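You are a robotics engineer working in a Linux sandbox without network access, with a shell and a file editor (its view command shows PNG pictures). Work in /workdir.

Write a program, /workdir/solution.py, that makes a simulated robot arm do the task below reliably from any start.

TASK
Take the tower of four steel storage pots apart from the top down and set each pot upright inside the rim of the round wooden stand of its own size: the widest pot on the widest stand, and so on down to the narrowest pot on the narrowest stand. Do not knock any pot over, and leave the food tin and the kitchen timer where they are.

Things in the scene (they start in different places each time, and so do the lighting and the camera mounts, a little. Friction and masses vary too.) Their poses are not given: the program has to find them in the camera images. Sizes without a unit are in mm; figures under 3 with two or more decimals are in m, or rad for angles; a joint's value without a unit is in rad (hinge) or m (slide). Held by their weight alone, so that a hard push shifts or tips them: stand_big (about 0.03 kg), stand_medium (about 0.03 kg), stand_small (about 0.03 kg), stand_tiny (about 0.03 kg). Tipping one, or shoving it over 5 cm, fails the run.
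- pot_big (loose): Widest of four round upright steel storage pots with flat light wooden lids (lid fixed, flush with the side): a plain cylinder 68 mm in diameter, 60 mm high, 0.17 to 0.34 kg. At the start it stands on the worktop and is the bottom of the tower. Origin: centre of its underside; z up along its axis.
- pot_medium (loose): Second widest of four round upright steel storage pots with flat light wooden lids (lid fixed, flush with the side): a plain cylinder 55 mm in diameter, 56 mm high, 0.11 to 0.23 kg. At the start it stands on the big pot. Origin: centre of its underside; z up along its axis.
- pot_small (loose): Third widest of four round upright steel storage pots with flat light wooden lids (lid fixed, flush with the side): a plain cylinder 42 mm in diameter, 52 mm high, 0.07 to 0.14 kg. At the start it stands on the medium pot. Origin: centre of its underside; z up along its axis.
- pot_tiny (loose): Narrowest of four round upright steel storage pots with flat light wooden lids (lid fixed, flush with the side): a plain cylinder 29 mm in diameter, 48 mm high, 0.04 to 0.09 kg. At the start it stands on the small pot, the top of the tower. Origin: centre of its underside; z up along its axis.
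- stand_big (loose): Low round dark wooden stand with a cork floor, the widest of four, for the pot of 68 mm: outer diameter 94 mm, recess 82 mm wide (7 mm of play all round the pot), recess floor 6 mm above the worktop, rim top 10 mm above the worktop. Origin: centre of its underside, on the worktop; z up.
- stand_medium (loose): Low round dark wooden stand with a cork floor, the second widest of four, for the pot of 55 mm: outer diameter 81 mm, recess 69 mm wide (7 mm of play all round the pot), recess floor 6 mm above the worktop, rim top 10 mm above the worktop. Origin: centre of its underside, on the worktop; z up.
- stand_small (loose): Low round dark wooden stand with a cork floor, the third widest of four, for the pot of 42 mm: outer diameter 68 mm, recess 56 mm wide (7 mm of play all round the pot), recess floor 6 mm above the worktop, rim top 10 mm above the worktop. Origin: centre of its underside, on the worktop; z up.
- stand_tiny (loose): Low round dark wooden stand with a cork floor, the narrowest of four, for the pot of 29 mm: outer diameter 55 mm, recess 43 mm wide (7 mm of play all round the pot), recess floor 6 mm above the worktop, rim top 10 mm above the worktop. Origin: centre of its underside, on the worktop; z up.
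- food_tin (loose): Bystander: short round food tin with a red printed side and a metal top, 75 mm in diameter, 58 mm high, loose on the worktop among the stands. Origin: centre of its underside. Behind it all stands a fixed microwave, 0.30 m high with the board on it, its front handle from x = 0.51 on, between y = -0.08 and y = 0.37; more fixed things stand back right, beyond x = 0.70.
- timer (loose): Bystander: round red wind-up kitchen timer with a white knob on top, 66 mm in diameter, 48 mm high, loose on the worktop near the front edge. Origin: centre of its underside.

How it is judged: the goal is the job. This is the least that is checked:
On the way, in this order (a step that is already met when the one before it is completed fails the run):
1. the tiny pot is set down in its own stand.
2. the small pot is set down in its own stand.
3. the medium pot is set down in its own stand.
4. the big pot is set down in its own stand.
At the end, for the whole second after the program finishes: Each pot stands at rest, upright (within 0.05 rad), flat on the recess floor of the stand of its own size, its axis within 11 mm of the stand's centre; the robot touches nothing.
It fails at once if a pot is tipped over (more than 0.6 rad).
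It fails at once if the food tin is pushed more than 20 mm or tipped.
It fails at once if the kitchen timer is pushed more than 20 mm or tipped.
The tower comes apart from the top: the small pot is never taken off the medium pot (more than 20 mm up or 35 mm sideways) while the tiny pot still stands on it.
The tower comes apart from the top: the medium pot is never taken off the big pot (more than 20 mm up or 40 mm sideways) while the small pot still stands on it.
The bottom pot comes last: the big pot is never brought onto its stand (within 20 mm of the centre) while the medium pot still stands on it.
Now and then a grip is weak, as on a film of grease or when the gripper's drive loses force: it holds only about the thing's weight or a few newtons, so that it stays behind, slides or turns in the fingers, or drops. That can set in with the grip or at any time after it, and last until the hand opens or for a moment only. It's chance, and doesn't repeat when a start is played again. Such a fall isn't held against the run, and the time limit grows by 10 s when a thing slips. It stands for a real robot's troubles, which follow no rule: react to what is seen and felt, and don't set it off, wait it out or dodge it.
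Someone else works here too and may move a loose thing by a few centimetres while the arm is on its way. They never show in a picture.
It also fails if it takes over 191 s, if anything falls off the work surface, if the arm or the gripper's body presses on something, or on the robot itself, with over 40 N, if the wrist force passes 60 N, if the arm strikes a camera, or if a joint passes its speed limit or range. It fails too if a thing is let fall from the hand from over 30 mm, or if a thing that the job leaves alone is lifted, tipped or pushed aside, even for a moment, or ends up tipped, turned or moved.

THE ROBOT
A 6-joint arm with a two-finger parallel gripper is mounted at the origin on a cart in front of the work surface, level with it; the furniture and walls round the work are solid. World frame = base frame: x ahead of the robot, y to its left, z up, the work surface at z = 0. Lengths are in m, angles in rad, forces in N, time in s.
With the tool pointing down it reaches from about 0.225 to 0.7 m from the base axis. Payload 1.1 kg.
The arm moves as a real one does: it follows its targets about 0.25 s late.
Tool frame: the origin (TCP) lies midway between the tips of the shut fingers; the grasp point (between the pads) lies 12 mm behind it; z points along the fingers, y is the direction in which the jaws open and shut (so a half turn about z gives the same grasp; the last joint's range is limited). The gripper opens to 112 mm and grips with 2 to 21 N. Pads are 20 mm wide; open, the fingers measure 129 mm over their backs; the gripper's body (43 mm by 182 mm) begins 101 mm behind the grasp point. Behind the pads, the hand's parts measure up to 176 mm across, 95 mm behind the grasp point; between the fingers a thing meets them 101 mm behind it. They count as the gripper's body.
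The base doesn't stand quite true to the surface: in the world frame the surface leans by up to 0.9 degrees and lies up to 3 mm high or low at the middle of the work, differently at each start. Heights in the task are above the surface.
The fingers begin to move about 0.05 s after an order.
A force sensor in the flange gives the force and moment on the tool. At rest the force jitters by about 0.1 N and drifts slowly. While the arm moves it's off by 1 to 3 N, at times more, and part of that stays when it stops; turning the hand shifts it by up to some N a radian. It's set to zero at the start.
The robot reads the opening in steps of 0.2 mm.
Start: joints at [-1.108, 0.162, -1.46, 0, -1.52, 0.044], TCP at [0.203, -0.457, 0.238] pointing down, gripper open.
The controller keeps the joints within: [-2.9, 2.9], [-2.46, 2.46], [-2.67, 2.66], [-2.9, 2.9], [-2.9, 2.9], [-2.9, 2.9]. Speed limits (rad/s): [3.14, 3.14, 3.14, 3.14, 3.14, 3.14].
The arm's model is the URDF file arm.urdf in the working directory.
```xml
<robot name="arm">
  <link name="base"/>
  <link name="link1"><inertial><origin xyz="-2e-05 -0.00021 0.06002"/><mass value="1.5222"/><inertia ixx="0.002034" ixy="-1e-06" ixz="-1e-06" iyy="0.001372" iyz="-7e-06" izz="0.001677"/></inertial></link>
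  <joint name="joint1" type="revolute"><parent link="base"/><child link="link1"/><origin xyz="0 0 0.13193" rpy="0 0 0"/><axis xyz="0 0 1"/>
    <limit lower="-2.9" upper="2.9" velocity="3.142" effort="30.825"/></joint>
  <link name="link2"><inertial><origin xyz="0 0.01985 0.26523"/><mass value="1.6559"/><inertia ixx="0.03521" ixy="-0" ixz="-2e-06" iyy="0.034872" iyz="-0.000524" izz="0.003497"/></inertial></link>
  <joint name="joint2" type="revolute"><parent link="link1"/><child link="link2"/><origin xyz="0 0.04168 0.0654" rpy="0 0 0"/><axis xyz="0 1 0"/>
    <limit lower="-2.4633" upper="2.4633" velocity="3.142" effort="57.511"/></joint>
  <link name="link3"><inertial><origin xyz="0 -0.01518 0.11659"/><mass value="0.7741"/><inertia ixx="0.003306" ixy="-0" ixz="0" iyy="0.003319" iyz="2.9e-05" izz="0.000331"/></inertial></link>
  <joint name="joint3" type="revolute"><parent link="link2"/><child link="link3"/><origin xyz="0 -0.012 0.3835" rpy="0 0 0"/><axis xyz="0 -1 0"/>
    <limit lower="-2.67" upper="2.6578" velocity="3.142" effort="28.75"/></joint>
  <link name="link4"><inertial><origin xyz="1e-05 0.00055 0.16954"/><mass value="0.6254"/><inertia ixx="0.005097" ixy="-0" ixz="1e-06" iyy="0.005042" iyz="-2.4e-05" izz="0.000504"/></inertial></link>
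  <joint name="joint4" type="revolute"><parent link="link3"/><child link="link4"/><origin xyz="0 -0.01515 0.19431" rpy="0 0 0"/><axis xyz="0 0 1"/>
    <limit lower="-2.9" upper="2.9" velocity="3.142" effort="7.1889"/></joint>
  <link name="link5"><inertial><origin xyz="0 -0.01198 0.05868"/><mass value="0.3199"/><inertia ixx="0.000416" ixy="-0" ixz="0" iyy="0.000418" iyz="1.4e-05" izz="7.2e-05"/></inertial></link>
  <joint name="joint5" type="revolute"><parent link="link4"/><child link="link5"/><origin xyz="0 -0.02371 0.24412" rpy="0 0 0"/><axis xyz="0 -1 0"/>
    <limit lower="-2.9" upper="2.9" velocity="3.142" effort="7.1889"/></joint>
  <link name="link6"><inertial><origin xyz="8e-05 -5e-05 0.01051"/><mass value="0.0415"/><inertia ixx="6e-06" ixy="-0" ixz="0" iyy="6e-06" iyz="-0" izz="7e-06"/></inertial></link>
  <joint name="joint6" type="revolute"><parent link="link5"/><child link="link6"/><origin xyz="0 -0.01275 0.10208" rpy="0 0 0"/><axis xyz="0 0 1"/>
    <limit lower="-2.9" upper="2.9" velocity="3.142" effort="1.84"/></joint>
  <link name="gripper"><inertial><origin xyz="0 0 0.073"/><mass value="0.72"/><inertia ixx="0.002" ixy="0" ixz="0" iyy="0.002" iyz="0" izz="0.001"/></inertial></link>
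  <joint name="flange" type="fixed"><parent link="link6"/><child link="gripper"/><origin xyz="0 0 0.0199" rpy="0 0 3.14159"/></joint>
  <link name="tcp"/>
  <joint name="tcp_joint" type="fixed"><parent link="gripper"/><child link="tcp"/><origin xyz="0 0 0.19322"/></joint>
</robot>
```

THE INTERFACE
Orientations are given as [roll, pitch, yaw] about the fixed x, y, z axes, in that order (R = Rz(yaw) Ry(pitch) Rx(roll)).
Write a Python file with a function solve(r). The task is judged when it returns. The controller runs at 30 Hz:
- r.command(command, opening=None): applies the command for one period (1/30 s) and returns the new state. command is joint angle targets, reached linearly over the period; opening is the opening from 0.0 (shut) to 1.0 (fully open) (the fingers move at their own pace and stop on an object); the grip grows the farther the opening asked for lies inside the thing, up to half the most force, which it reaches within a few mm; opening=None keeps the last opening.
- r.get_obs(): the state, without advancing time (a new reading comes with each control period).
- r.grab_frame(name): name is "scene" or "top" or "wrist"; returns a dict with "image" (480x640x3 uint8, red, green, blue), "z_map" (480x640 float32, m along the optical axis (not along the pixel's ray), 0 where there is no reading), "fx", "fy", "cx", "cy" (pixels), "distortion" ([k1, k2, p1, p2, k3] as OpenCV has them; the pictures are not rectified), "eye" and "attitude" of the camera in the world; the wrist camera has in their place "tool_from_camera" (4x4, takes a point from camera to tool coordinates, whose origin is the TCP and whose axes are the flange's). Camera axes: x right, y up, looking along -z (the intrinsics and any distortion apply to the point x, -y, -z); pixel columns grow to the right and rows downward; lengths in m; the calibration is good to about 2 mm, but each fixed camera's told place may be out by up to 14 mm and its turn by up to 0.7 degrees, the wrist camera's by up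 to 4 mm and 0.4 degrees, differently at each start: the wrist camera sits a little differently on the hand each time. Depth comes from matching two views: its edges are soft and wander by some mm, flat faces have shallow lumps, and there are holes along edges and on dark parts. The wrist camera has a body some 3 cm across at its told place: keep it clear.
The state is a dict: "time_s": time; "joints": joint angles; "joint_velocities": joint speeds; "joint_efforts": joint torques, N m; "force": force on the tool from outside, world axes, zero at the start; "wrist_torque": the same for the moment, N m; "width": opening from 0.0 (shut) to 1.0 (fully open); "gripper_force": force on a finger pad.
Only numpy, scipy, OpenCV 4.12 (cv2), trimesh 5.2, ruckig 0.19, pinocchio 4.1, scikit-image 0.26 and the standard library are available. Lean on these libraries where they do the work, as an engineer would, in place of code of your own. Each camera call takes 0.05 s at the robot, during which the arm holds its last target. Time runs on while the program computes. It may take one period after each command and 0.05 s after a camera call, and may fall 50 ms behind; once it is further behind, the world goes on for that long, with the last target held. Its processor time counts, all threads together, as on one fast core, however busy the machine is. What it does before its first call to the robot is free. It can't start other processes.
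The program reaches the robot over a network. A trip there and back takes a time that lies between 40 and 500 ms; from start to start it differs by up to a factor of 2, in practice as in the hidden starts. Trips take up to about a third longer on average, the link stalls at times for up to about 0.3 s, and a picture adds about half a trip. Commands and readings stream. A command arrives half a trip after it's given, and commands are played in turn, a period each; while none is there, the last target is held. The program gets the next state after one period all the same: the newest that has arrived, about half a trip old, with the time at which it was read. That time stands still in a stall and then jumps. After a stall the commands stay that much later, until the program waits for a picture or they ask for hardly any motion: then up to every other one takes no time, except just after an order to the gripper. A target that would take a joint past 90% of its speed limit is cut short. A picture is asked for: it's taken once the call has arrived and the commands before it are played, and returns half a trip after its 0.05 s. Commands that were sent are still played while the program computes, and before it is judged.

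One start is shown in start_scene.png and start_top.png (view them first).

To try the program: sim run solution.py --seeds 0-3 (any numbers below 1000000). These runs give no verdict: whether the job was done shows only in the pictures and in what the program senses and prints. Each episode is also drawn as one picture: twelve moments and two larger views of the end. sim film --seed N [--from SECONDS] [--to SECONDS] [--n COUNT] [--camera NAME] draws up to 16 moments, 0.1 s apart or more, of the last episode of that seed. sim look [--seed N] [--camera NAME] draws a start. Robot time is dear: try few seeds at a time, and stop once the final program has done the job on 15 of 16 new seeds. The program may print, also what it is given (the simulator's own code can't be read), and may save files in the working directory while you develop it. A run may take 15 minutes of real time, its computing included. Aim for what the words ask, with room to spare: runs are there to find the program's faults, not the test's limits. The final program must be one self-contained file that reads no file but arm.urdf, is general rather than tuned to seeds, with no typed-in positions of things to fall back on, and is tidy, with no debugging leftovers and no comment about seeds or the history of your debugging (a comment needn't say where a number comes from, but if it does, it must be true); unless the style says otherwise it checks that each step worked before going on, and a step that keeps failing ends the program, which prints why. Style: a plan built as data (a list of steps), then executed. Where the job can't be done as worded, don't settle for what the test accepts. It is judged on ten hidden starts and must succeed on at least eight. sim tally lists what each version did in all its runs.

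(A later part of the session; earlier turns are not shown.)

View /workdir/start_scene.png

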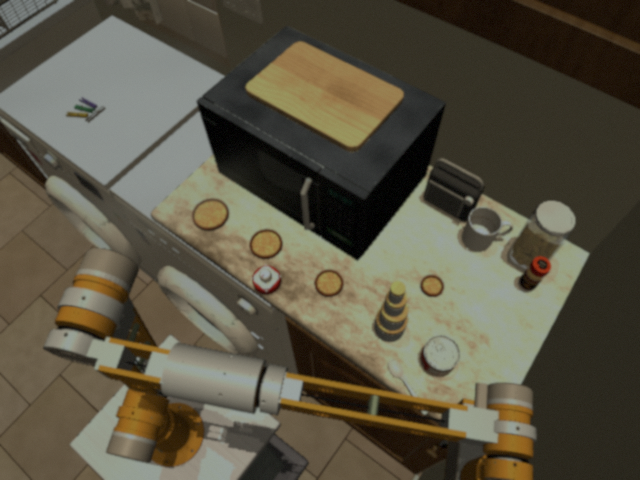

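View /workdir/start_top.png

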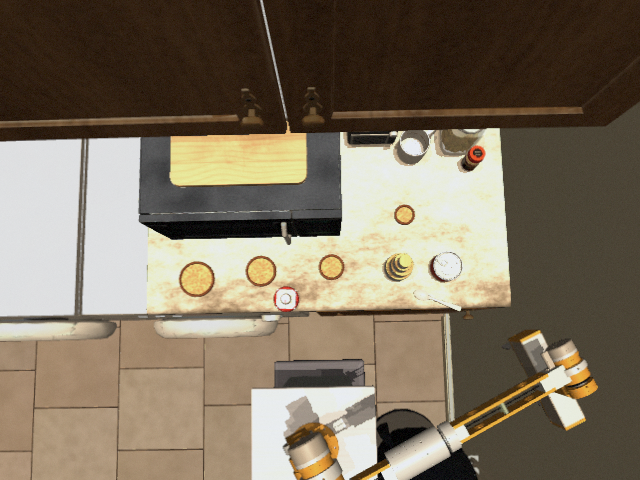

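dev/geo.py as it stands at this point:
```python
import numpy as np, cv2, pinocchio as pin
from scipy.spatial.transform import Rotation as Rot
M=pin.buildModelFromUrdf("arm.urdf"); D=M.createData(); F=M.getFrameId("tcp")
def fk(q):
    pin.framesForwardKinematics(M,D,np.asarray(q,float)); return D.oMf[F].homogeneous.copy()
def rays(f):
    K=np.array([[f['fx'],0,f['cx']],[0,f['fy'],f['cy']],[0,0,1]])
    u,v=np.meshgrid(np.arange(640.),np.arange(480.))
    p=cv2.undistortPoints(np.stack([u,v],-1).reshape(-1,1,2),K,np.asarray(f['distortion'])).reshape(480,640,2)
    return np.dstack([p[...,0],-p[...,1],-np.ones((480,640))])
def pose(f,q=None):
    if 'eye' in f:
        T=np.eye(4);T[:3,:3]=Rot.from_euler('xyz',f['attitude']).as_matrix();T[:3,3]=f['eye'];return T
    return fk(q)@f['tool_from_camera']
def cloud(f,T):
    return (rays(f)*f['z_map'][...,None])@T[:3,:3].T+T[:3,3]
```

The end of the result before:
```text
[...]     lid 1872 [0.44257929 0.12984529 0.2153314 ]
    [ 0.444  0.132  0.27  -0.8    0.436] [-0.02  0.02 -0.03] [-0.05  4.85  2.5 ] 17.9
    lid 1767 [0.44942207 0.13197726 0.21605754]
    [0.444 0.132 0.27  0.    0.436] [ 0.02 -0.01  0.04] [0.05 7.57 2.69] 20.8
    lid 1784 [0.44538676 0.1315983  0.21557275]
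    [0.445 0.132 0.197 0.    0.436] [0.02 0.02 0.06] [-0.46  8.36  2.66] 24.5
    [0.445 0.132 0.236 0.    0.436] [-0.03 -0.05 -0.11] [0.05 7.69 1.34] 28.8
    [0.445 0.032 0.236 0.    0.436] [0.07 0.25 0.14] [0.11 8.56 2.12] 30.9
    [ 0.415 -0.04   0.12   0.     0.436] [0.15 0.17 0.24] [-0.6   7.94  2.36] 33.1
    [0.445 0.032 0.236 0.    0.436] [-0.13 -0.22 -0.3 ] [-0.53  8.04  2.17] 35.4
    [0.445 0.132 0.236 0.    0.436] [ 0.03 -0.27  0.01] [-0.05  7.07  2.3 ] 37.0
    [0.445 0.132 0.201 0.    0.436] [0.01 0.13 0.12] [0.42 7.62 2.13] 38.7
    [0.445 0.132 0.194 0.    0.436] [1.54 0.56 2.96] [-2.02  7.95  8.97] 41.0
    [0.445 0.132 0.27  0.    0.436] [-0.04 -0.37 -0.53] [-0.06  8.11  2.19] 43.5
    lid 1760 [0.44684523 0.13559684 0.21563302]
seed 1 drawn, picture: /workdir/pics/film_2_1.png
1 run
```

```bash
cd /workdir; python - <<'E'
import sys; sys.path.insert(0,'dev')
from geo import *
import pickle
log,pics=pickle.load(open('dev/p1.pkl','rb'))
ims=[]
for f,s in pics:
    P=cloud(f,pose(f,s['joints']))
    h=cv2.applyColorMap(np.clip((P[...,2]+.03)/.28*255,0,255).astype(np.uint8),cv2.COLORMAP_TURBO);h[f['z_map']==0]=0
    ims.append(np.hstack([f['image'][...,::-1],h]))
print(len(ims))
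cv2.imwrite('pics/m.png',np.vstack([ims[i] for i in (1,3,6)]))
cv2.imwrite('pics/m2.png',np.vstack([ims[i] for i in (7,9,11)]))
for qc,o,s in log:
    if 24.5<s['time_s']<29.2 or 38.7<s['time_s']<41.8:
        print(round(s['time_s'],2),o and round(o,2),round(s['width']*112,1),round(s['gripper_force'],1),s['force'].round(1),(fk(qc)[2,3]*1e3).round(1),(fk(s['joints'])[:3,3]*1e3).round(1))
E
```

View /workdir/pics/m.png

View /workdir/pics/m2.png

View /workdir/pics/film_2_1.png

```text
13
24.52 None 67.2 0.0 [-0.5  8.4  2.7] 185.7 [450.5 131.6 185.8]
24.91 0.6 67.2 0.0 [-0.4  8.1  2.7] 185.7 [450.5 131.6 185.7]
24.94 0.58 67.2 0.0 [-0.3  8.2  2.8] 185.7 [450.5 131.6 185.7]
24.98 0.57 67.2 0.0 [-0.4  8.3  2.7] 185.7 [450.5 131.6 185.7]
25.0 0.55 67.2 0.0 [-0.3  8.1  2.9] 185.7 [450.5 131.6 185.7]
25.05 0.54 67.2 0.0 [-0.4  8.1  2.7] 185.7 [450.5 131.6 185.7]
25.07 0.52 67.2 0.0 [-0.2  8.2  2.9] 185.7 [450.5 131.6 185.7]
25.1 0.51 67.2 0.0 [-0.4  8.1  2.7] 185.7 [450.5 131.6 185.7]
25.15 0.49 67.2 0.0 [-0.4  8.1  2.9] 185.7 [450.5 131.6 185.7]
25.18 0.48 66.5 0.0 [-0.4  8.2  2.8] 185.7 [450.5 131.6 185.7]
25.21 0.46 65.7 0.0 [-0.4  8.2  3. ] 185.7 [450.5 131.6 185.7]
25.25 0.44 63.8 0.0 [-0.2  8.2  2.9] 185.7 [450.5 131.6 185.7]
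25.27 0.43 62.7 0.0 [-0.4  8.1  3. ] 185.7 [450.5 131.6 185.7]
25.32 0.41 60.6 0.0 [-0.2  8.2  2.9] 185.7 [450.5 131.6 185.7]
25.34 0.4 59.5 0.0 [-0.3  8.2  2.8] 185.7 [450.5 131.6 185.7]
25.38 0.38 57.9 0.0 [-0.5  8.2  2.7] 185.7 [450.5 131.6 185.7]
25.42 0.37 55.8 0.0 [-0.6  8.2  2.8] 185.7 [450.5 131.6 185.7]
25.45 0.35 54.1 0.0 [-0.2  8.1  2.9] 185.7 [450.5 131.6 185.7]
25.48 0.34 52.3 0.0 [-0.3  8.1  2.7] 185.7 [450.5 131.6 185.7]
25.51 0.32 51.2 0.0 [-0.1  8.4  2.8] 185.7 [450.5 131.6 185.7]
25.54 0.31 49.5 0.0 [-0.3  8.1  2.8] 185.7 [450.5 131.6 185.7]
25.58 0.29 47.2 0.0 [-0.4  8.4  2.8] 185.7 [450.5 131.6 185.7]
25.62 0.27 45.5 0.0 [-0.3  8.4  2.7] 185.7 [450.5 131.6 185.7]
25.65 0.26 43.7 0.0 [-0.2  8.3  2.8] 185.7 [450.5 131.6 185.7]
25.68 0.24 42.4 0.0 [-0.3  8.2  2.7] 185.7 [450.5 131.6 185.7]
25.71 0.23 40.7 0.0 [-0.1  8.4  2.8] 185.7 [450.5 131.6 185.7]
25.75 0.21 38.5 0.0 [-0.3  8.3  2.8] 185.7 [450.5 131.6 185.7]
25.78 0.2 37.0 0.0 [-0.3  8.3  3. ] 185.7 [450.5 131.6 185.7]
25.82 0.18 35.4 0.0 [-0.4  8.1  2.8] 185.7 [450.5 131.5 185.7]
25.85 0.17 33.7 0.0 [0.1 8.2 2.8] 185.7 [450.5 131.4 185.7]
25.88 0.15 32.6 0.1 [-0.1  8.5  2.9] 185.7 [450.5 131.3 185.7]
25.91 None 30.8 0.1 [-0.3  8.4  2.5] 185.7 [450.6 131.1 185.7]
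25.95 None 28.6 5.6 [-0.1  8.2  3. ] 185.7 [450.7 130.8 185.7]
25.98 None 28.6 10.5 [0.1 8.2 2.7] 185.7 [450.7 130.7 185.7]
26.01 None 28.6 10.5 [0.1 8.1 2.7] 185.7 [450.7 130.7 185.7]
26.04 None 28.6 10.5 [0.2 7.8 2.8] 185.7 [450.7 130.7 185.7]
26.07 None 28.6 10.5 [0.1 7.9 2.7] 185.7 [450.7 130.7 185.7]
26.12 None 28.6 10.5 [0.2 7.8 2.7] 185.7 [450.7 130.7 185.7]
26.15 None 28.6 10.5 [0.1 7.9 2.6] 185.7 [450.7 130.7 185.7]
26.18 None 28.6 10.5 [0.1 7.9 2.7] 185.7 [450.7 130.7 185.7]
26.21 None 28.6 10.5 [0.3 7.9 2.7] 185.7 [450.7 130.7 185.7]
26.24 None 28.6 10.5 [0.3 7.9 2.6] 185.7 [450.7 130.7 185.7]
26.28 None 28.6 10.5 [0.1 7.9 2.7] 185.7 [450.7 130.7 185.7]
26.31 None 28.6 10.5 [0.1 7.8 2.7] 185.7 [450.7 130.7 185.7]
26.34 None 28.6 10.5 [0.2 8.  2.8] 185.7 [450.7 130.7 185.7]
26.37 None 28.6 10.5 [0.2 7.9 2.7] 185.7 [450.7 130.7 185.7]
26.4 None 28.6 10.5 [0.3 8.  2.7] 185.7 [450.7 130.7 185.7]
26.45 None 28.6 10.5 [0.  7.8 2.7] 185.7 [450.7 130.7 185.7]
26.48 None 28.6 10.5 [0.3 7.8 2.8] 185.7 [450.7 130.7 185.7]
26.51 None 28.6 10.5 [-0.   8.   2.7] 185.7 [450.7 130.7 185.7]
26.54 None 28.6 10.5 [0.1 8.  2.5] 185.7 [450.7 130.7 185.7]
26.58 None 28.6 10.5 [0.2 7.9 2.7] 185.7 [450.7 130.7 185.7]
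26.62 None 28.6 10.5 [0.3 7.9 2.6] 185.7 [450.7 130.7 185.7]
26.64 None 28.6 10.5 [0.1 7.8 2.7] 185.7 [450.7 130.7 185.7]
26.68 None 28.6 10.5 [0.2 7.8 2.8] 185.7 [450.7 130.7 185.7]
26.72 None 28.6 10.5 [0.2 8.  2.5] 185.7 [450.7 130.7 185.7]
27.09 None 28.6 10.5 [0.1 7.9 2.6] 185.7 [450.7 130.7 185.7]
27.13 None 28.6 10.5 [0.2 7.8 2.7] 185.8 [450.7 130.7 185.7]
27.17 None 28.6 10.5 [0.2 7.8 2.7] 186.1 [450.7 130.7 185.7]
27.2 None 28.6 10.5 [0.1 7.8 2.7] 186.6 [450.7 130.7 185.7]
27.23 None 28.6 10.5 [0.3 7.6 2.7] 187.4 [450.7 130.7 185.7]
27.26 None 28.6 10.5 [-0.   7.6  2.5] 188.4 [450.7 130.7 185.7]
27.29 None 28.6 10.5 [0.3 7.9 2.5] 189.7 [450.7 130.7 185.7]
27.33 None 28.6 10.5 [0.1 7.7 2.6] 191.3 [450.7 130.7 185.7]
27.37 None 28.6 10.5 [0.1 7.8 2.6] 193.2 [450.7 130.7 185.7]
27.4 None 28.6 10.5 [0.3 7.9 2.6] 195.3 [450.7 130.7 185.7]
27.43 None 28.6 10.5 [0.1 7.7 2.6] 197.6 [450.7 130.7 185.7]
27.46 None 28.6 10.5 [0.  7.6 2.7] 200.0 [450.7 130.7 185.7]
27.49 None 28.6 10.5 [-0.   7.9  2.5] 202.6 [450.7 130.7 185.7]
27.52 None 28.6 10.5 [0.1 7.7 2.6] 205.2 [450.7 130.7 185.7]
27.57 None 28.6 10.5 [0.1 8.  2.8] 207.8 [450.6 130.7 185.7]
27.58 None 28.6 10.5 [0.1 8.1 3.2] 210.3 [450.5 130.6 185.7]
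27.63 None 28.6 10.5 [0.5 7.9 3. ] 212.8 [450.  130.5 185.7]
27.66 None 28.6 10.5 [0.2 7.6 2.4] 215.1 [449.7 130.4 185.7]
27.7 None 28.6 10.5 [0.5 7.9 1.9] 217.2 [448.9 130.2 185.9]
27.72 None 28.6 10.5 [0.  8.3 1.6] 219.1 [448.7 130.2 186.1]
27.77 None 28.6 10.5 [-0.3  8.1  1.5] 220.7 [448.5 130.4 188. ]
27.8 None 28.6 10.5 [-0.4  7.8  1.7] 222.0 [448.7 130.6 190. ]
27.83 None 28.6 10.5 [0.1 8.  1.7] 223.0 [449.  130.7 192.4]
27.85 None 28.6 10.5 [-0.1  8.3  1.6] 223.8 [449.2 130.8 193.7]
27.89 None 28.6 10.5 [0.2 8.4 0.8] 224.3 [449.5 130.9 197. ]
27.93 None 28.6 10.5 [-0.7  8.   1.9] 224.6 [449.8 131.1 199.8]
27.97 None 28.6 10.5 [-0.2  8.3  1.9] 224.7 [450.  131.2 203.1]
27.98 None 28.6 10.5 [0.2 7.9 1.4] 224.7 [450.1 131.2 204.5]
28.02 None 28.6 10.5 [0.2 8.1 1.8] 224.7 [450.3 131.3 207.7]
28.07 None 28.6 10.5 [0.4 7.6 1.7] 224.7 [450.4 131.4 210.8]
28.09 None 28.6 10.5 [0.6 8.1 2. ] 224.7 [450.5 131.4 212.5]
28.13 None 28.6 10.5 [0.5 8.4 2.1] 224.7 [450.6 131.4 215.1]
28.16 None 28.6 10.5 [-0.1  8.5  1.6] 224.7 [450.6 131.5 216.4]
28.2 None 28.6 10.5 [0.2 8.4 1.4] 224.7 [450.6 131.5 218.4]
28.23 None 28.6 10.5 [0.5 7.7 1.3] 224.7 [450.6 131.5 219.8]
28.27 None 28.6 10.5 [-0.   7.6  1.9] 224.7 [450.6 131.5 220.9]
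28.29 None 28.6 10.5 [0.4 7.5 1.9] 224.7 [450.6 131.5 221.5]
28.33 None 28.6 10.5 [0.4 7.5 1.6] 224.7 [450.6 131.5 222.4]
28.36 None 28.6 10.5 [0.5 7.6 1.8] 224.7 [450.5 131.4 222.8]
28.4 None 28.6 10.5 [0.5 7.4 1.6] 224.7 [450.5 131.4 223.3]
28.43 None 28.6 10.5 [-0.2  7.2  1.5] 224.7 [450.5 131.4 223.6]
28.47 None 28.6 10.5 [0.3 7.4 1.9] 224.7 [450.4 131.4 223.8]
28.49 None 28.6 10.5 [0.2 7.3 2. ] 224.7 [450.4 131.4 223.9]
28.53 None 28.6 10.5 [-0.1  7.5  1.8] 224.7 [450.4 131.4 224.1]
28.56 None 28.6 10.5 [0.  7.4 1.6] 224.7 [450.4 131.4 224.2]
28.59 None 28.6 10.5 [0.  7.6 1.8] 224.7 [450.4 131.4 224.3]
28.62 None 28.6 10.5 [0.  7.7 1.6] 224.7 [450.4 131.4 224.3]
28.67 None 28.6 10.5 [-0.1  7.5  1.4] 224.7 [450.4 131.4 224.4]
28.69 None 28.6 10.5 [-0.1  7.5  1.5] 224.7 [450.4 131.5 224.4]
28.72 None 28.6 10.5 [-0.   7.6  1.6] 224.7 [450.4 131.5 224.5]
28.76 None 28.6 10.5 [0.  7.6 1.3] 224.7 [450.4 131.5 224.5]
28.78 None 28.6 10.5 [0.2 7.6 1.4] 224.7 [450.4 131.5 224.5]
28.83 None 28.6 10.5 [0.1 7.7 1.3] 224.7 [450.4 131.6 224.6]
38.71 None 28.6 10.5 [0.4 7.6 2.1] 189.7 [450.5 131.7 189.8]
38.74 None 28.6 10.5 [0.3 7.5 2.3] 189.7 [450.5 131.7 189.8]
38.77 None 28.6 10.5 [0.5 7.7 2.6] 189.7 [450.5 131.7 189.8]
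38.81 None 28.6 10.5 [0.5 7.5 2.3] 189.7 [450.5 131.7 189.8]
38.84 None 28.6 10.5 [0.4 7.5 2.4] 189.7 [450.4 131.7 189.8]
38.87 None 28.6 10.5 [0.4 7.7 2.1] 189.6 [450.4 131.7 189.7]
38.89 None 28.6 10.5 [0.6 7.5 2.3] 189.6 [450.4 131.7 189.7]
38.92 None 28.6 10.5 [0.6 7.4 2.3] 189.5 [450.4 131.7 189.7]
38.98 None 28.6 10.5 [0.5 7.6 2.2] 189.4 [450.4 131.7 189.7]
39.01 None 28.6 10.5 [0.4 7.7 2.5] 189.3 [450.4 131.7 189.7]
39.03 None 28.6 10.5 [0.4 7.8 2.4] 189.2 [450.4 131.7 189.7]
39.08 None 28.6 10.5 [0.4 7.5 2.6] 189.0 [450.4 131.7 189.7]
39.11 None 28.6 10.5 [0.6 7.7 2.5] 188.8 [450.4 131.7 189.7]
39.14 None 28.6 10.5 [0.3 7.7 2.5] 188.7 [450.4 131.7 189.7]
39.17 None 28.6 10.5 [0.5 7.7 2.5] 188.4 [450.4 131.7 189.7]
39.21 None 28.6 10.5 [0.5 7.7 2.4] 188.2 [450.4 131.7 189.7]
39.23 None 28.6 10.5 [0.4 7.8 2.3] 188.0 [450.4 131.7 189.6]
39.27 None 28.6 10.5 [0.4 7.6 2.3] 187.7 [450.4 131.7 189.6]
39.31 None 28.6 10.5 [0.4 7.8 2.4] 187.5 [450.4 131.7 189.6]
39.34 None 28.6 10.5 [0.5 7.9 2.3] 187.2 [450.4 131.7 189.5]
39.37 None 28.6 10.5 [0.5 7.6 2.4] 186.9 [450.4 131.7 189.4]
39.4 None 28.6 10.5 [0.2 7.8 2.5] 186.6 [450.4 131.7 189.4]
39.43 None 28.6 10.5 [0.4 7.8 2.5] 186.3 [450.4 131.7 189.2]
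39.47 None 28.6 10.5 [-0.   7.8  2.4] 186.0 [450.4 131.7 189.1]
39.5 None 28.6 10.5 [-0.1  7.7  2.3] 185.8 [450.4 131.7 189. ]
39.53 None 28.6 10.5 [0.2 7.7 2.6] 185.5 [450.4 131.7 188.8]
39.57 None 28.6 10.5 [0.1 8.  2.5] 185.2 [450.4 131.7 188.6]
39.6 None 28.6 10.5 [0.2 7.7 2.5] 184.9 [450.4 131.7 188.4]
39.64 None 28.6 10.5 [0.3 7.9 2.7] 184.7 [450.4 131.7 188.2]
39.67 None 28.6 10.5 [-0.1  8.1  2.7] 184.4 [450.4 131.7 188. ]
39.7 None 28.6 10.5 [0.  8.2 2.6] 184.2 [450.4 131.7 187.8]
39.73 None 28.6 10.5 [-0.1  8.4  2.3] 183.9 [450.4 131.7 187.5]
39.77 None 28.6 10.5 [-0.1  8.1  2.5] 183.7 [450.4 131.7 187.2]
39.79 None 28.6 10.5 [0.1 8.3 2.1] 183.5 [450.4 131.7 187.1]
39.83 None 28.6 10.5 [-0.4  8.2  2. ] 183.4 [450.4 131.7 186.7]
39.85 None 28.6 10.5 [-0.5  8.   2. ] 183.2 [450.4 131.7 186.6]
39.85 None 28.6 10.5 [-0.5  8.   2. ] 183.1 [450.4 131.7 186.6]
39.85 None 28.6 10.5 [-0.5  8.   2. ] 183.0 [450.4 131.7 186.6]
39.97 None 28.6 10.5 [-0.5  7.9  2.9] 182.9 [450.5 131.7 185.7]
40.01 None 28.6 10.5 [-0.5  7.9  2.6] 182.8 [450.7 131.8 185.7]
40.04 None 28.6 10.5 [-0.5  7.5  3.2] 182.8 [450.8 131.8 185.7]
40.08 None 28.6 10.5 [-0.8  7.7  3.7] 182.7 [450.9 131.9 185.7]
40.1 None 28.6 10.5 [-0.8  7.5  4.1] 182.7 [451.  131.9 185.7]
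40.14 None 28.6 10.5 [-0.9  7.9  4.3] 182.7 [451.1 131.9 185.7]
40.16 None 28.6 10.5 [-0.8  8.   4.8] 182.7 [451.1 132.  185.7]
40.2 None 28.6 10.5 [-1.   7.9  5. ] 182.7 [451.3 132.  185.7]
40.24 None 28.6 10.5 [-1.1  7.8  5.5] 182.7 [451.3 132.  185.7]
40.27 None 28.6 10.5 [-1.2  7.5  5.6] 182.7 [451.4 132.1 185.7]
40.31 None 28.6 10.5 [-1.4  7.8  6. ] 182.7 [451.5 132.1 185.7]
40.33 None 28.6 10.5 [-1.7  7.8  6.2] 182.7 [451.6 132.1 185.7]
40.36 None 28.6 10.5 [-1.8  7.6  6.6] 182.7 [451.6 132.1 185.7]
40.41 None 28.6 10.5 [-1.8  7.8  7.4] 182.7 [451.7 132.1 185.7]
40.44 None 28.6 10.5 [-2.1  8.1  7.8] 182.7 [451.8 132.1 185.7]
40.48 None 28.6 10.5 [-2.1  7.8  8.2] 182.7 [451.8 132.1 185.7]
40.5 None 28.6 10.5 [-2.   7.8  8.6] 182.7 [451.9 132.1 185.7]
40.53 None 28.6 10.5 [-2.1  8.   8.5] 182.7 [451.9 132.1 185.7]
40.57 None 28.6 10.5 [-2.   7.9  8.7] 182.7 [451.9 132.1 185.6]
40.61 None 28.6 10.5 [-2.   7.7  8.8] 182.7 [451.9 132.1 185.6]
40.63 None 28.6 10.5 [-1.9  7.8  8.8] 182.7 [452.  132.2 185.6]
40.67 None 28.6 10.5 [-2.   7.9  8.8] 182.7 [452.  132.1 185.6]
40.69 None 28.6 10.5 [-2.1  7.8  8.9] 182.7 [452.  132.2 185.7]
40.74 None 28.6 10.5 [-1.9  7.7  8.9] 182.7 [452.  132.2 185.7]
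40.76 None 28.6 10.5 [-1.9  7.9  8.8] 182.7 [452.  132.2 185.6]
40.8 None 28.6 10.5 [-2.   7.9  8.8] 182.7 [452.  132.1 185.6]
40.83 None 28.6 10.5 [-2.1  8.1  8.7] 182.7 [452.  132.1 185.6]
40.88 None 28.6 10.5 [-2.   8.   8.8] 182.7 [452.  132.2 185.6]
40.89 None 28.6 10.5 [-2.   8.   8.7] 182.7 [452.  132.2 185.6]
40.93 None 28.6 10.5 [-2.   7.8  8.7] 182.7 [452.  132.2 185.6]
40.98 None 28.6 10.5 [-1.8  8.   9. ] 182.7 [452.  132.2 185.7]
41.01 None 28.6 10.5 [-1.8  8.   8.8] 182.7 [452.  132.2 185.6]
41.04 None 28.6 10.5 [-2.  8.  9.] 182.7 [452.  132.2 185.7]
41.08 0.6 28.6 10.5 [-2.1  7.9  8.9] 182.7 [452.  132.2 185.6]
41.1 0.6 28.6 10.5 [-2.   7.8  8.8] 182.7 [452.  132.2 185.7]
41.12 0.6 28.6 10.5 [-1.8  7.9  8.8] 182.7 [452.  132.2 185.7]
41.17 0.6 28.6 10.5 [-1.9  7.8  8.7] 182.7 [452.  132.2 185.6]
41.21 0.6 28.6 10.5 [-2.   7.8  8.8] 182.7 [452.  132.2 185.6]
41.24 0.6 28.6 10.5 [-2.   7.8  8.7] 182.7 [452.  132.2 185.7]
41.26 0.6 28.6 10.5 [-1.9  7.8  8.9] 182.7 [452.  132.2 185.7]
41.31 0.6 28.6 10.5 [-1.8  7.9  8.8] 182.7 [452.  132.2 185.7]
41.34 0.6 30.2 0.0 [0.6 8.3 4.1] 182.7 [451.4 132.  184.4]
41.37 0.6 32.2 0.0 [-0.5  7.6  3.2] 182.7 [450.5 131.5 182.7]
41.41 0.6 36.9 0.0 [-0.8  7.8  3. ] 182.7 [449.7 131.  181. ]
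41.43 0.6 40.1 0.0 [-0.9  8.1  3.2] 182.7 [449.5 131.  180.6]
41.47 0.6 44.2 0.0 [-1.   7.9  3.9] 182.7 [449.5 130.9 180.4]
41.51 0.6 49.8 0.0 [-0.6  8.2  3.3] 182.7 [449.4 130.9 180.2]
41.53 0.6 53.1 0.0 [-0.7  8.3  3.4] 182.7 [449.4 130.9 180.1]
41.57 0.6 57.4 0.0 [-0.5  8.3  3.6] 182.7 [449.3 130.9 180.1]
41.6 0.6 61.9 0.0 [-0.3  8.3  3.2] 182.7 [449.3 130.9 180. ]
41.64 0.6 64.9 0.0 [-0.6  8.3  3.2] 182.7 [449.3 130.9 180. ]
41.67 0.6 66.1 0.0 [-0.5  8.2  3.4] 182.7 [449.3 130.9 180. ]
41.69 0.6 66.4 0.0 [-0.8  8.2  3.4] 182.7 [449.3 130.9 180. ]
41.73 0.6 66.9 0.0 [-0.7  8.2  3.5] 182.7 [449.3 131.  180. ]
41.77 0.6 67.0 0.0 [-0.5  8.3  3.4] 182.7 [449.3 130.9 180. ]
```

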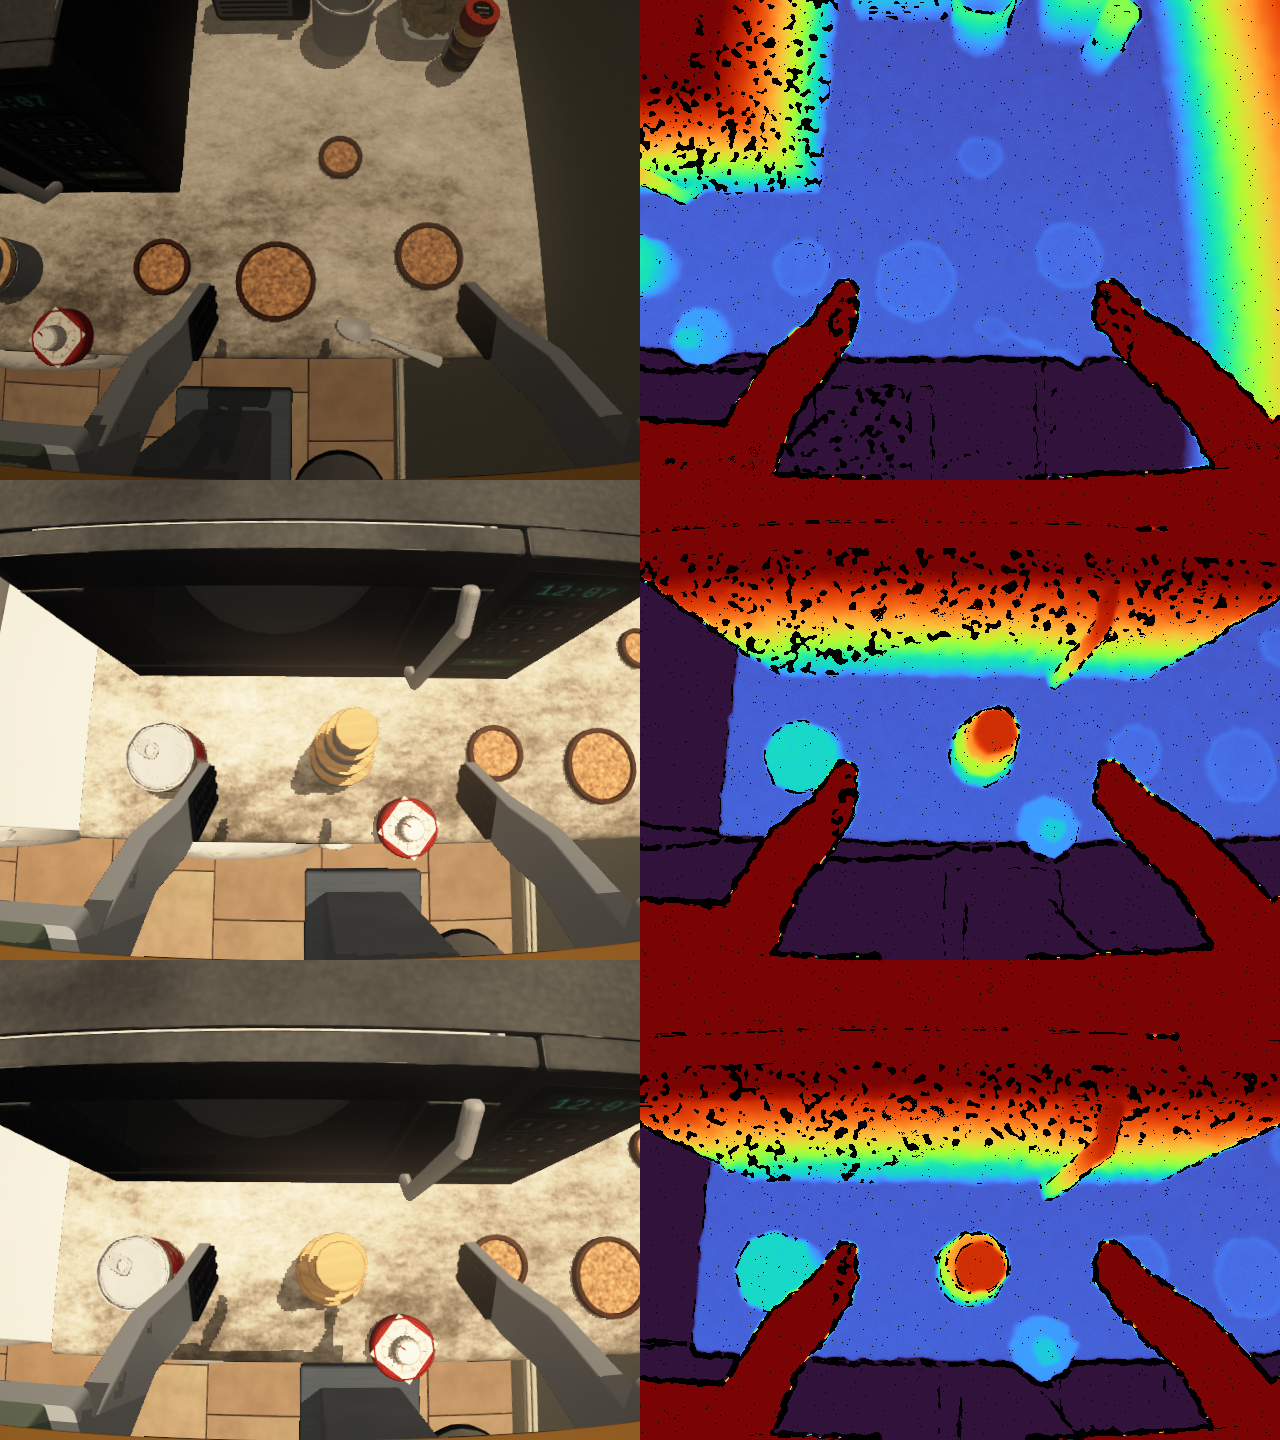

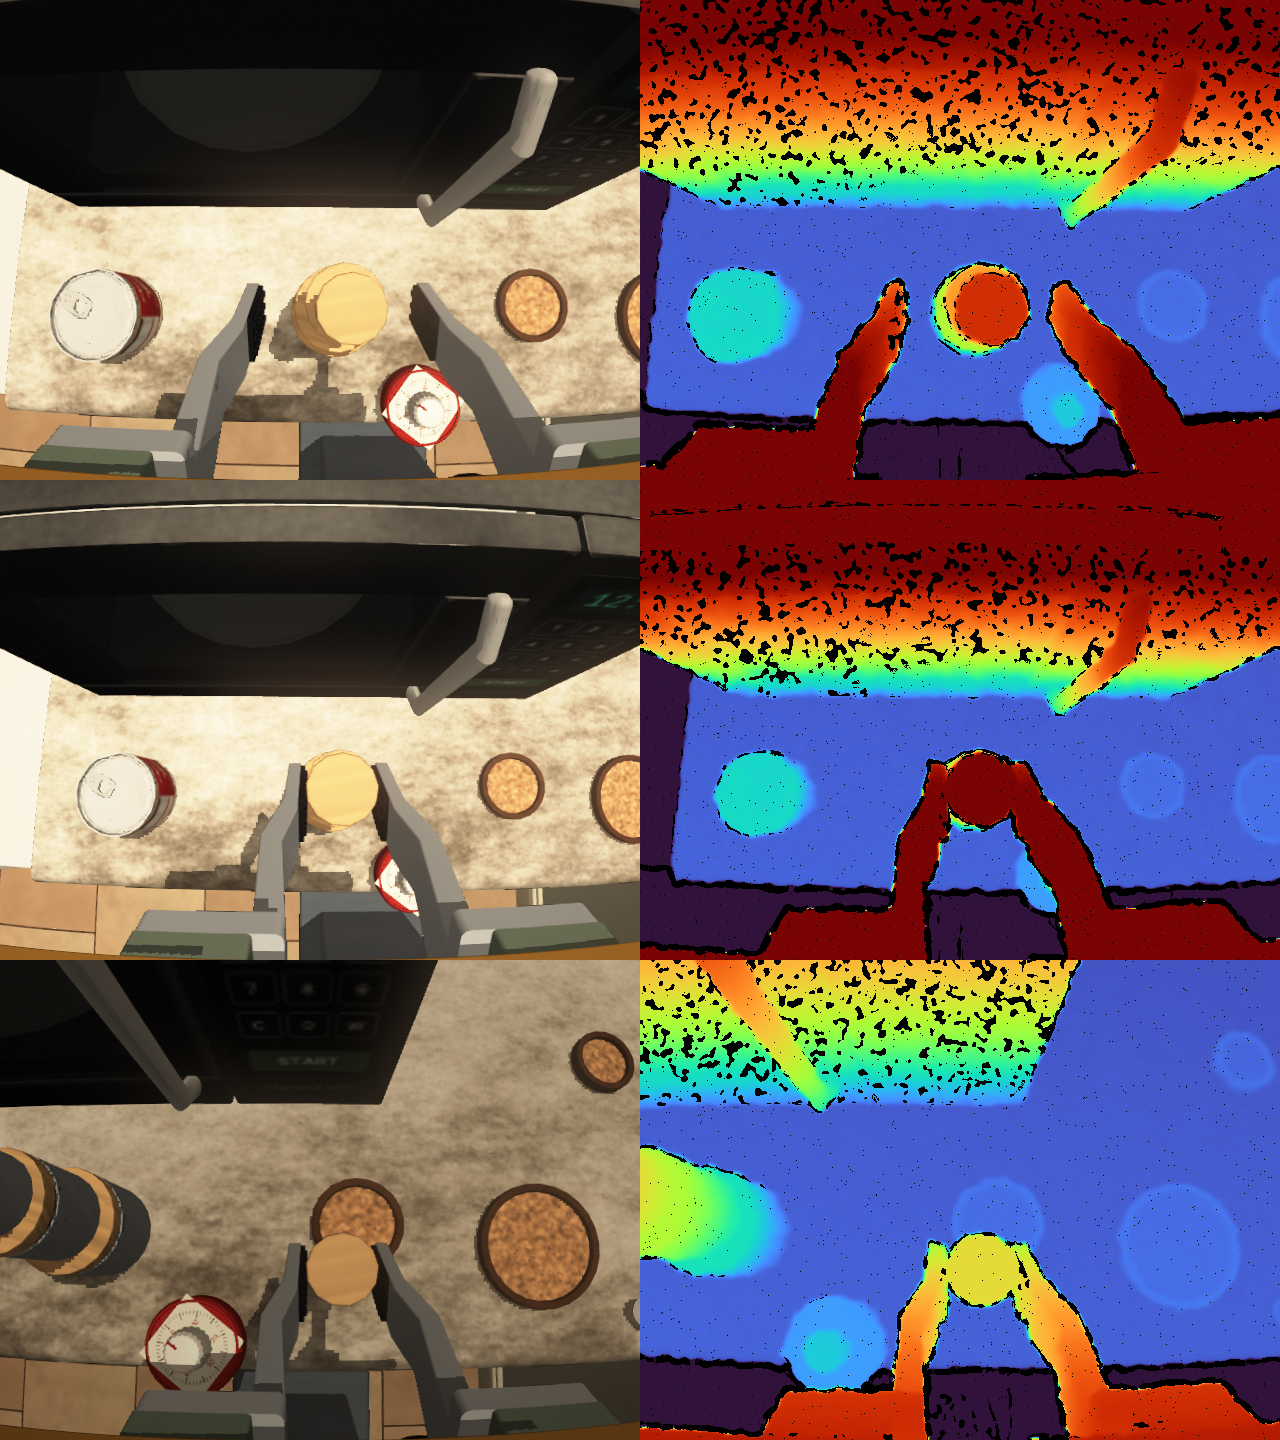

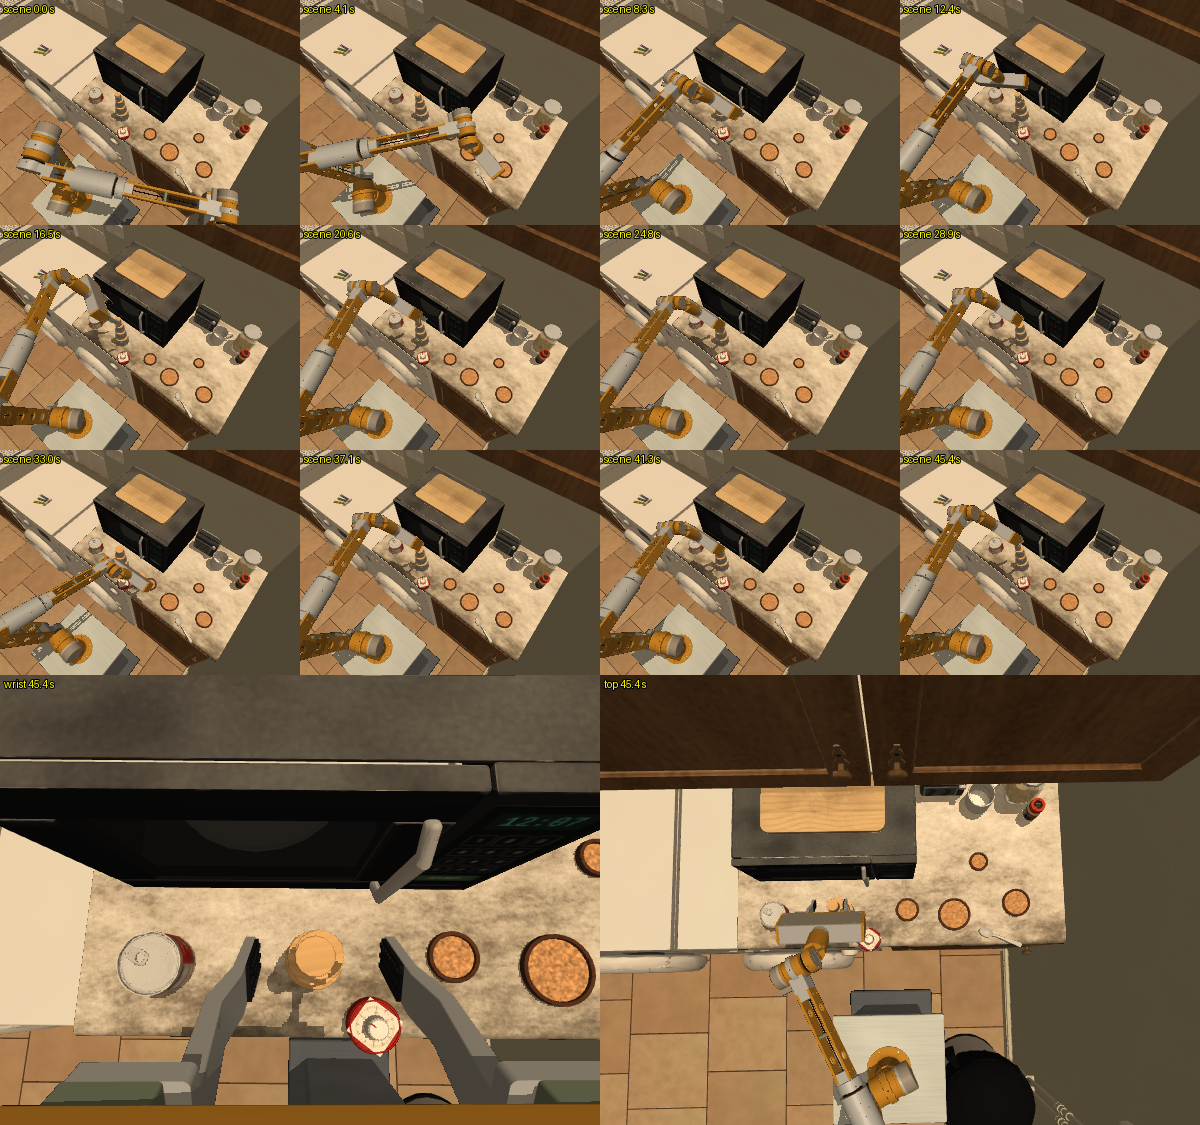

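```bash
cd /workdir; python - <<'E'
import sys; sys.path.insert(0,'dev')
from geo import *
import pickle
log,pics=pickle.load(open('dev/p1.pkl','rb'))
for i,(f,s) in enumerate(pics):
    P=cloud(f,pose(f,s['joints']))[f['z_map']>0]
    a=P[(abs(P[:,2])<.015)&(P[:,0]>.33)]
    for t in (.006,.003,.002,.002):
        A=np.c_[a[:,:2]-[.45,0],np.ones(len(a))];c=np.linalg.lstsq(A,a[:,2],rcond=None)[0];e=a[:,2]-A@c;a=a[abs(e)<t]
    print(i,len(a),(c*1e3).round(1),(e.std()*1e3).round(2),round(s['width']*112,1))
img=np.zeros((800,1500,3),np.uint8)
for i,c in((2,(0,255,0)),(9,(0,128,255))):
    f,s=pics[i];P=cloud(f,f['tool_from_camera'])[f['z_map']>0];P=P[(P[:,2]<.02)&(P[:,0]<.05)]
    for ax,o in((1,450),(0,1200)):
        u=(P[:,ax]*4000+o).astype(int);v=(P[:,2]*4000+650).astype(int);k=(u>=0)&(u<1500)&(v>=0)&(v<800);img[v[k],u[k]]=c
for k in range(-10,11):
    cv2.line(img,(450+40*k,0),(450+40*k,800),(70,70,70) if k else (255,255,255));cv2.line(img,(0,650+40*k),(1500,650+40*k),(70,70,70) if k else (255,255,255))
    if abs(k)<6:cv2.line(img,(1200+40*k,0),(1200+40*k,800),(70,70,70) if k else (255,255,255))
cv2.imwrite('pics/m.png',img)
f,s=pics[2];P=cloud(f,pose(f,s['joints']))[f['z_map']>0]
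a=P[(P[:,2]>.06)&(P[:,2]<.29)&(P[:,0]>.49)&(abs(P[:,1]-.14)<.3)]
for y in np.arange(-.1,.4,.02):
    b=a[abs(a[:,1]-y)<.01]
    if len(b):print(round(y,2),np.percentile(b[:,0],[0,1,50]).round(3))
f,s=pics[0];P=cloud(f,pose(f,s['joints']))[f['z_map']>0];b=P[(P[:,1]<-.49)&(P[:,2]>0.02)&(P[:,2]<.2)];print(np.percentile(b[:,1],[5,50,95]))
E
```

View /workdir/pics/m.png

```text
0 45980 [-14.    2.8   2.9] 0.83 112.0
1 105952 [-17.2   4.2   1.7] 0.87 112.0
2 89702 [-15.5   1.9   0.6] 0.87 112.0
3 60042 [-13.3   1.4   0.7] 0.87 112.0
4 57901 [-18.9   0.5   0.4] 0.85 112.0
5 71632 [-9.1  0.5  1.3] 0.85 112.0
6 64522 [-13.6   1.4   0.6] 0.85 112.0
7 84224 [-13.8   1.4   0.6] 0.8 67.2
8 92761 [-13.5   1.4   0.6] 0.79 28.6
9 78443 [-13.7   1.6   0.6] 0.82 28.6
10 87885 [-15.3   1.9   0.6] 0.83 28.6
11 135540 [-16.1   2.6   0.5] 0.72 28.6
12 63403 [-13.9   1.4   0.8] 0.85 67.2
-0.1 [0.561 0.561 0.574]
-0.08 [0.535 0.536 0.543]
-0.06 [0.535 0.536 0.54 ]
-0.04 [0.536 0.537 0.54 ]
-0.02 [0.534 0.535 0.54 ]
0.0 [0.534 0.536 0.54 ]
0.02 [0.536 0.537 0.541]
0.04 [0.51  0.512 0.542]
0.06 [0.508 0.509 0.541]
0.08 [0.533 0.537 0.544]
0.1 [0.539 0.54  0.545]
0.12 [0.539 0.54  0.545]
0.14 [0.539 0.54  0.545]
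0.16 [0.539 0.54  0.546]
0.18 [0.538 0.54  0.546]
0.2 [0.491 0.541 0.546]
0.22 [0.54  0.54  0.545]
0.24 [0.54  0.542 0.546]
0.26 [0.542 0.544 0.546]
0.28 [0.541 0.542 0.545]
0.3 [0.542 0.544 0.545]
0.32 [0.539 0.54  0.543]
0.34 [0.539 0.54  0.541]
0.36 [0.54  0.54  0.541]
[-0.52431475 -0.52159352 -0.49396993]
```

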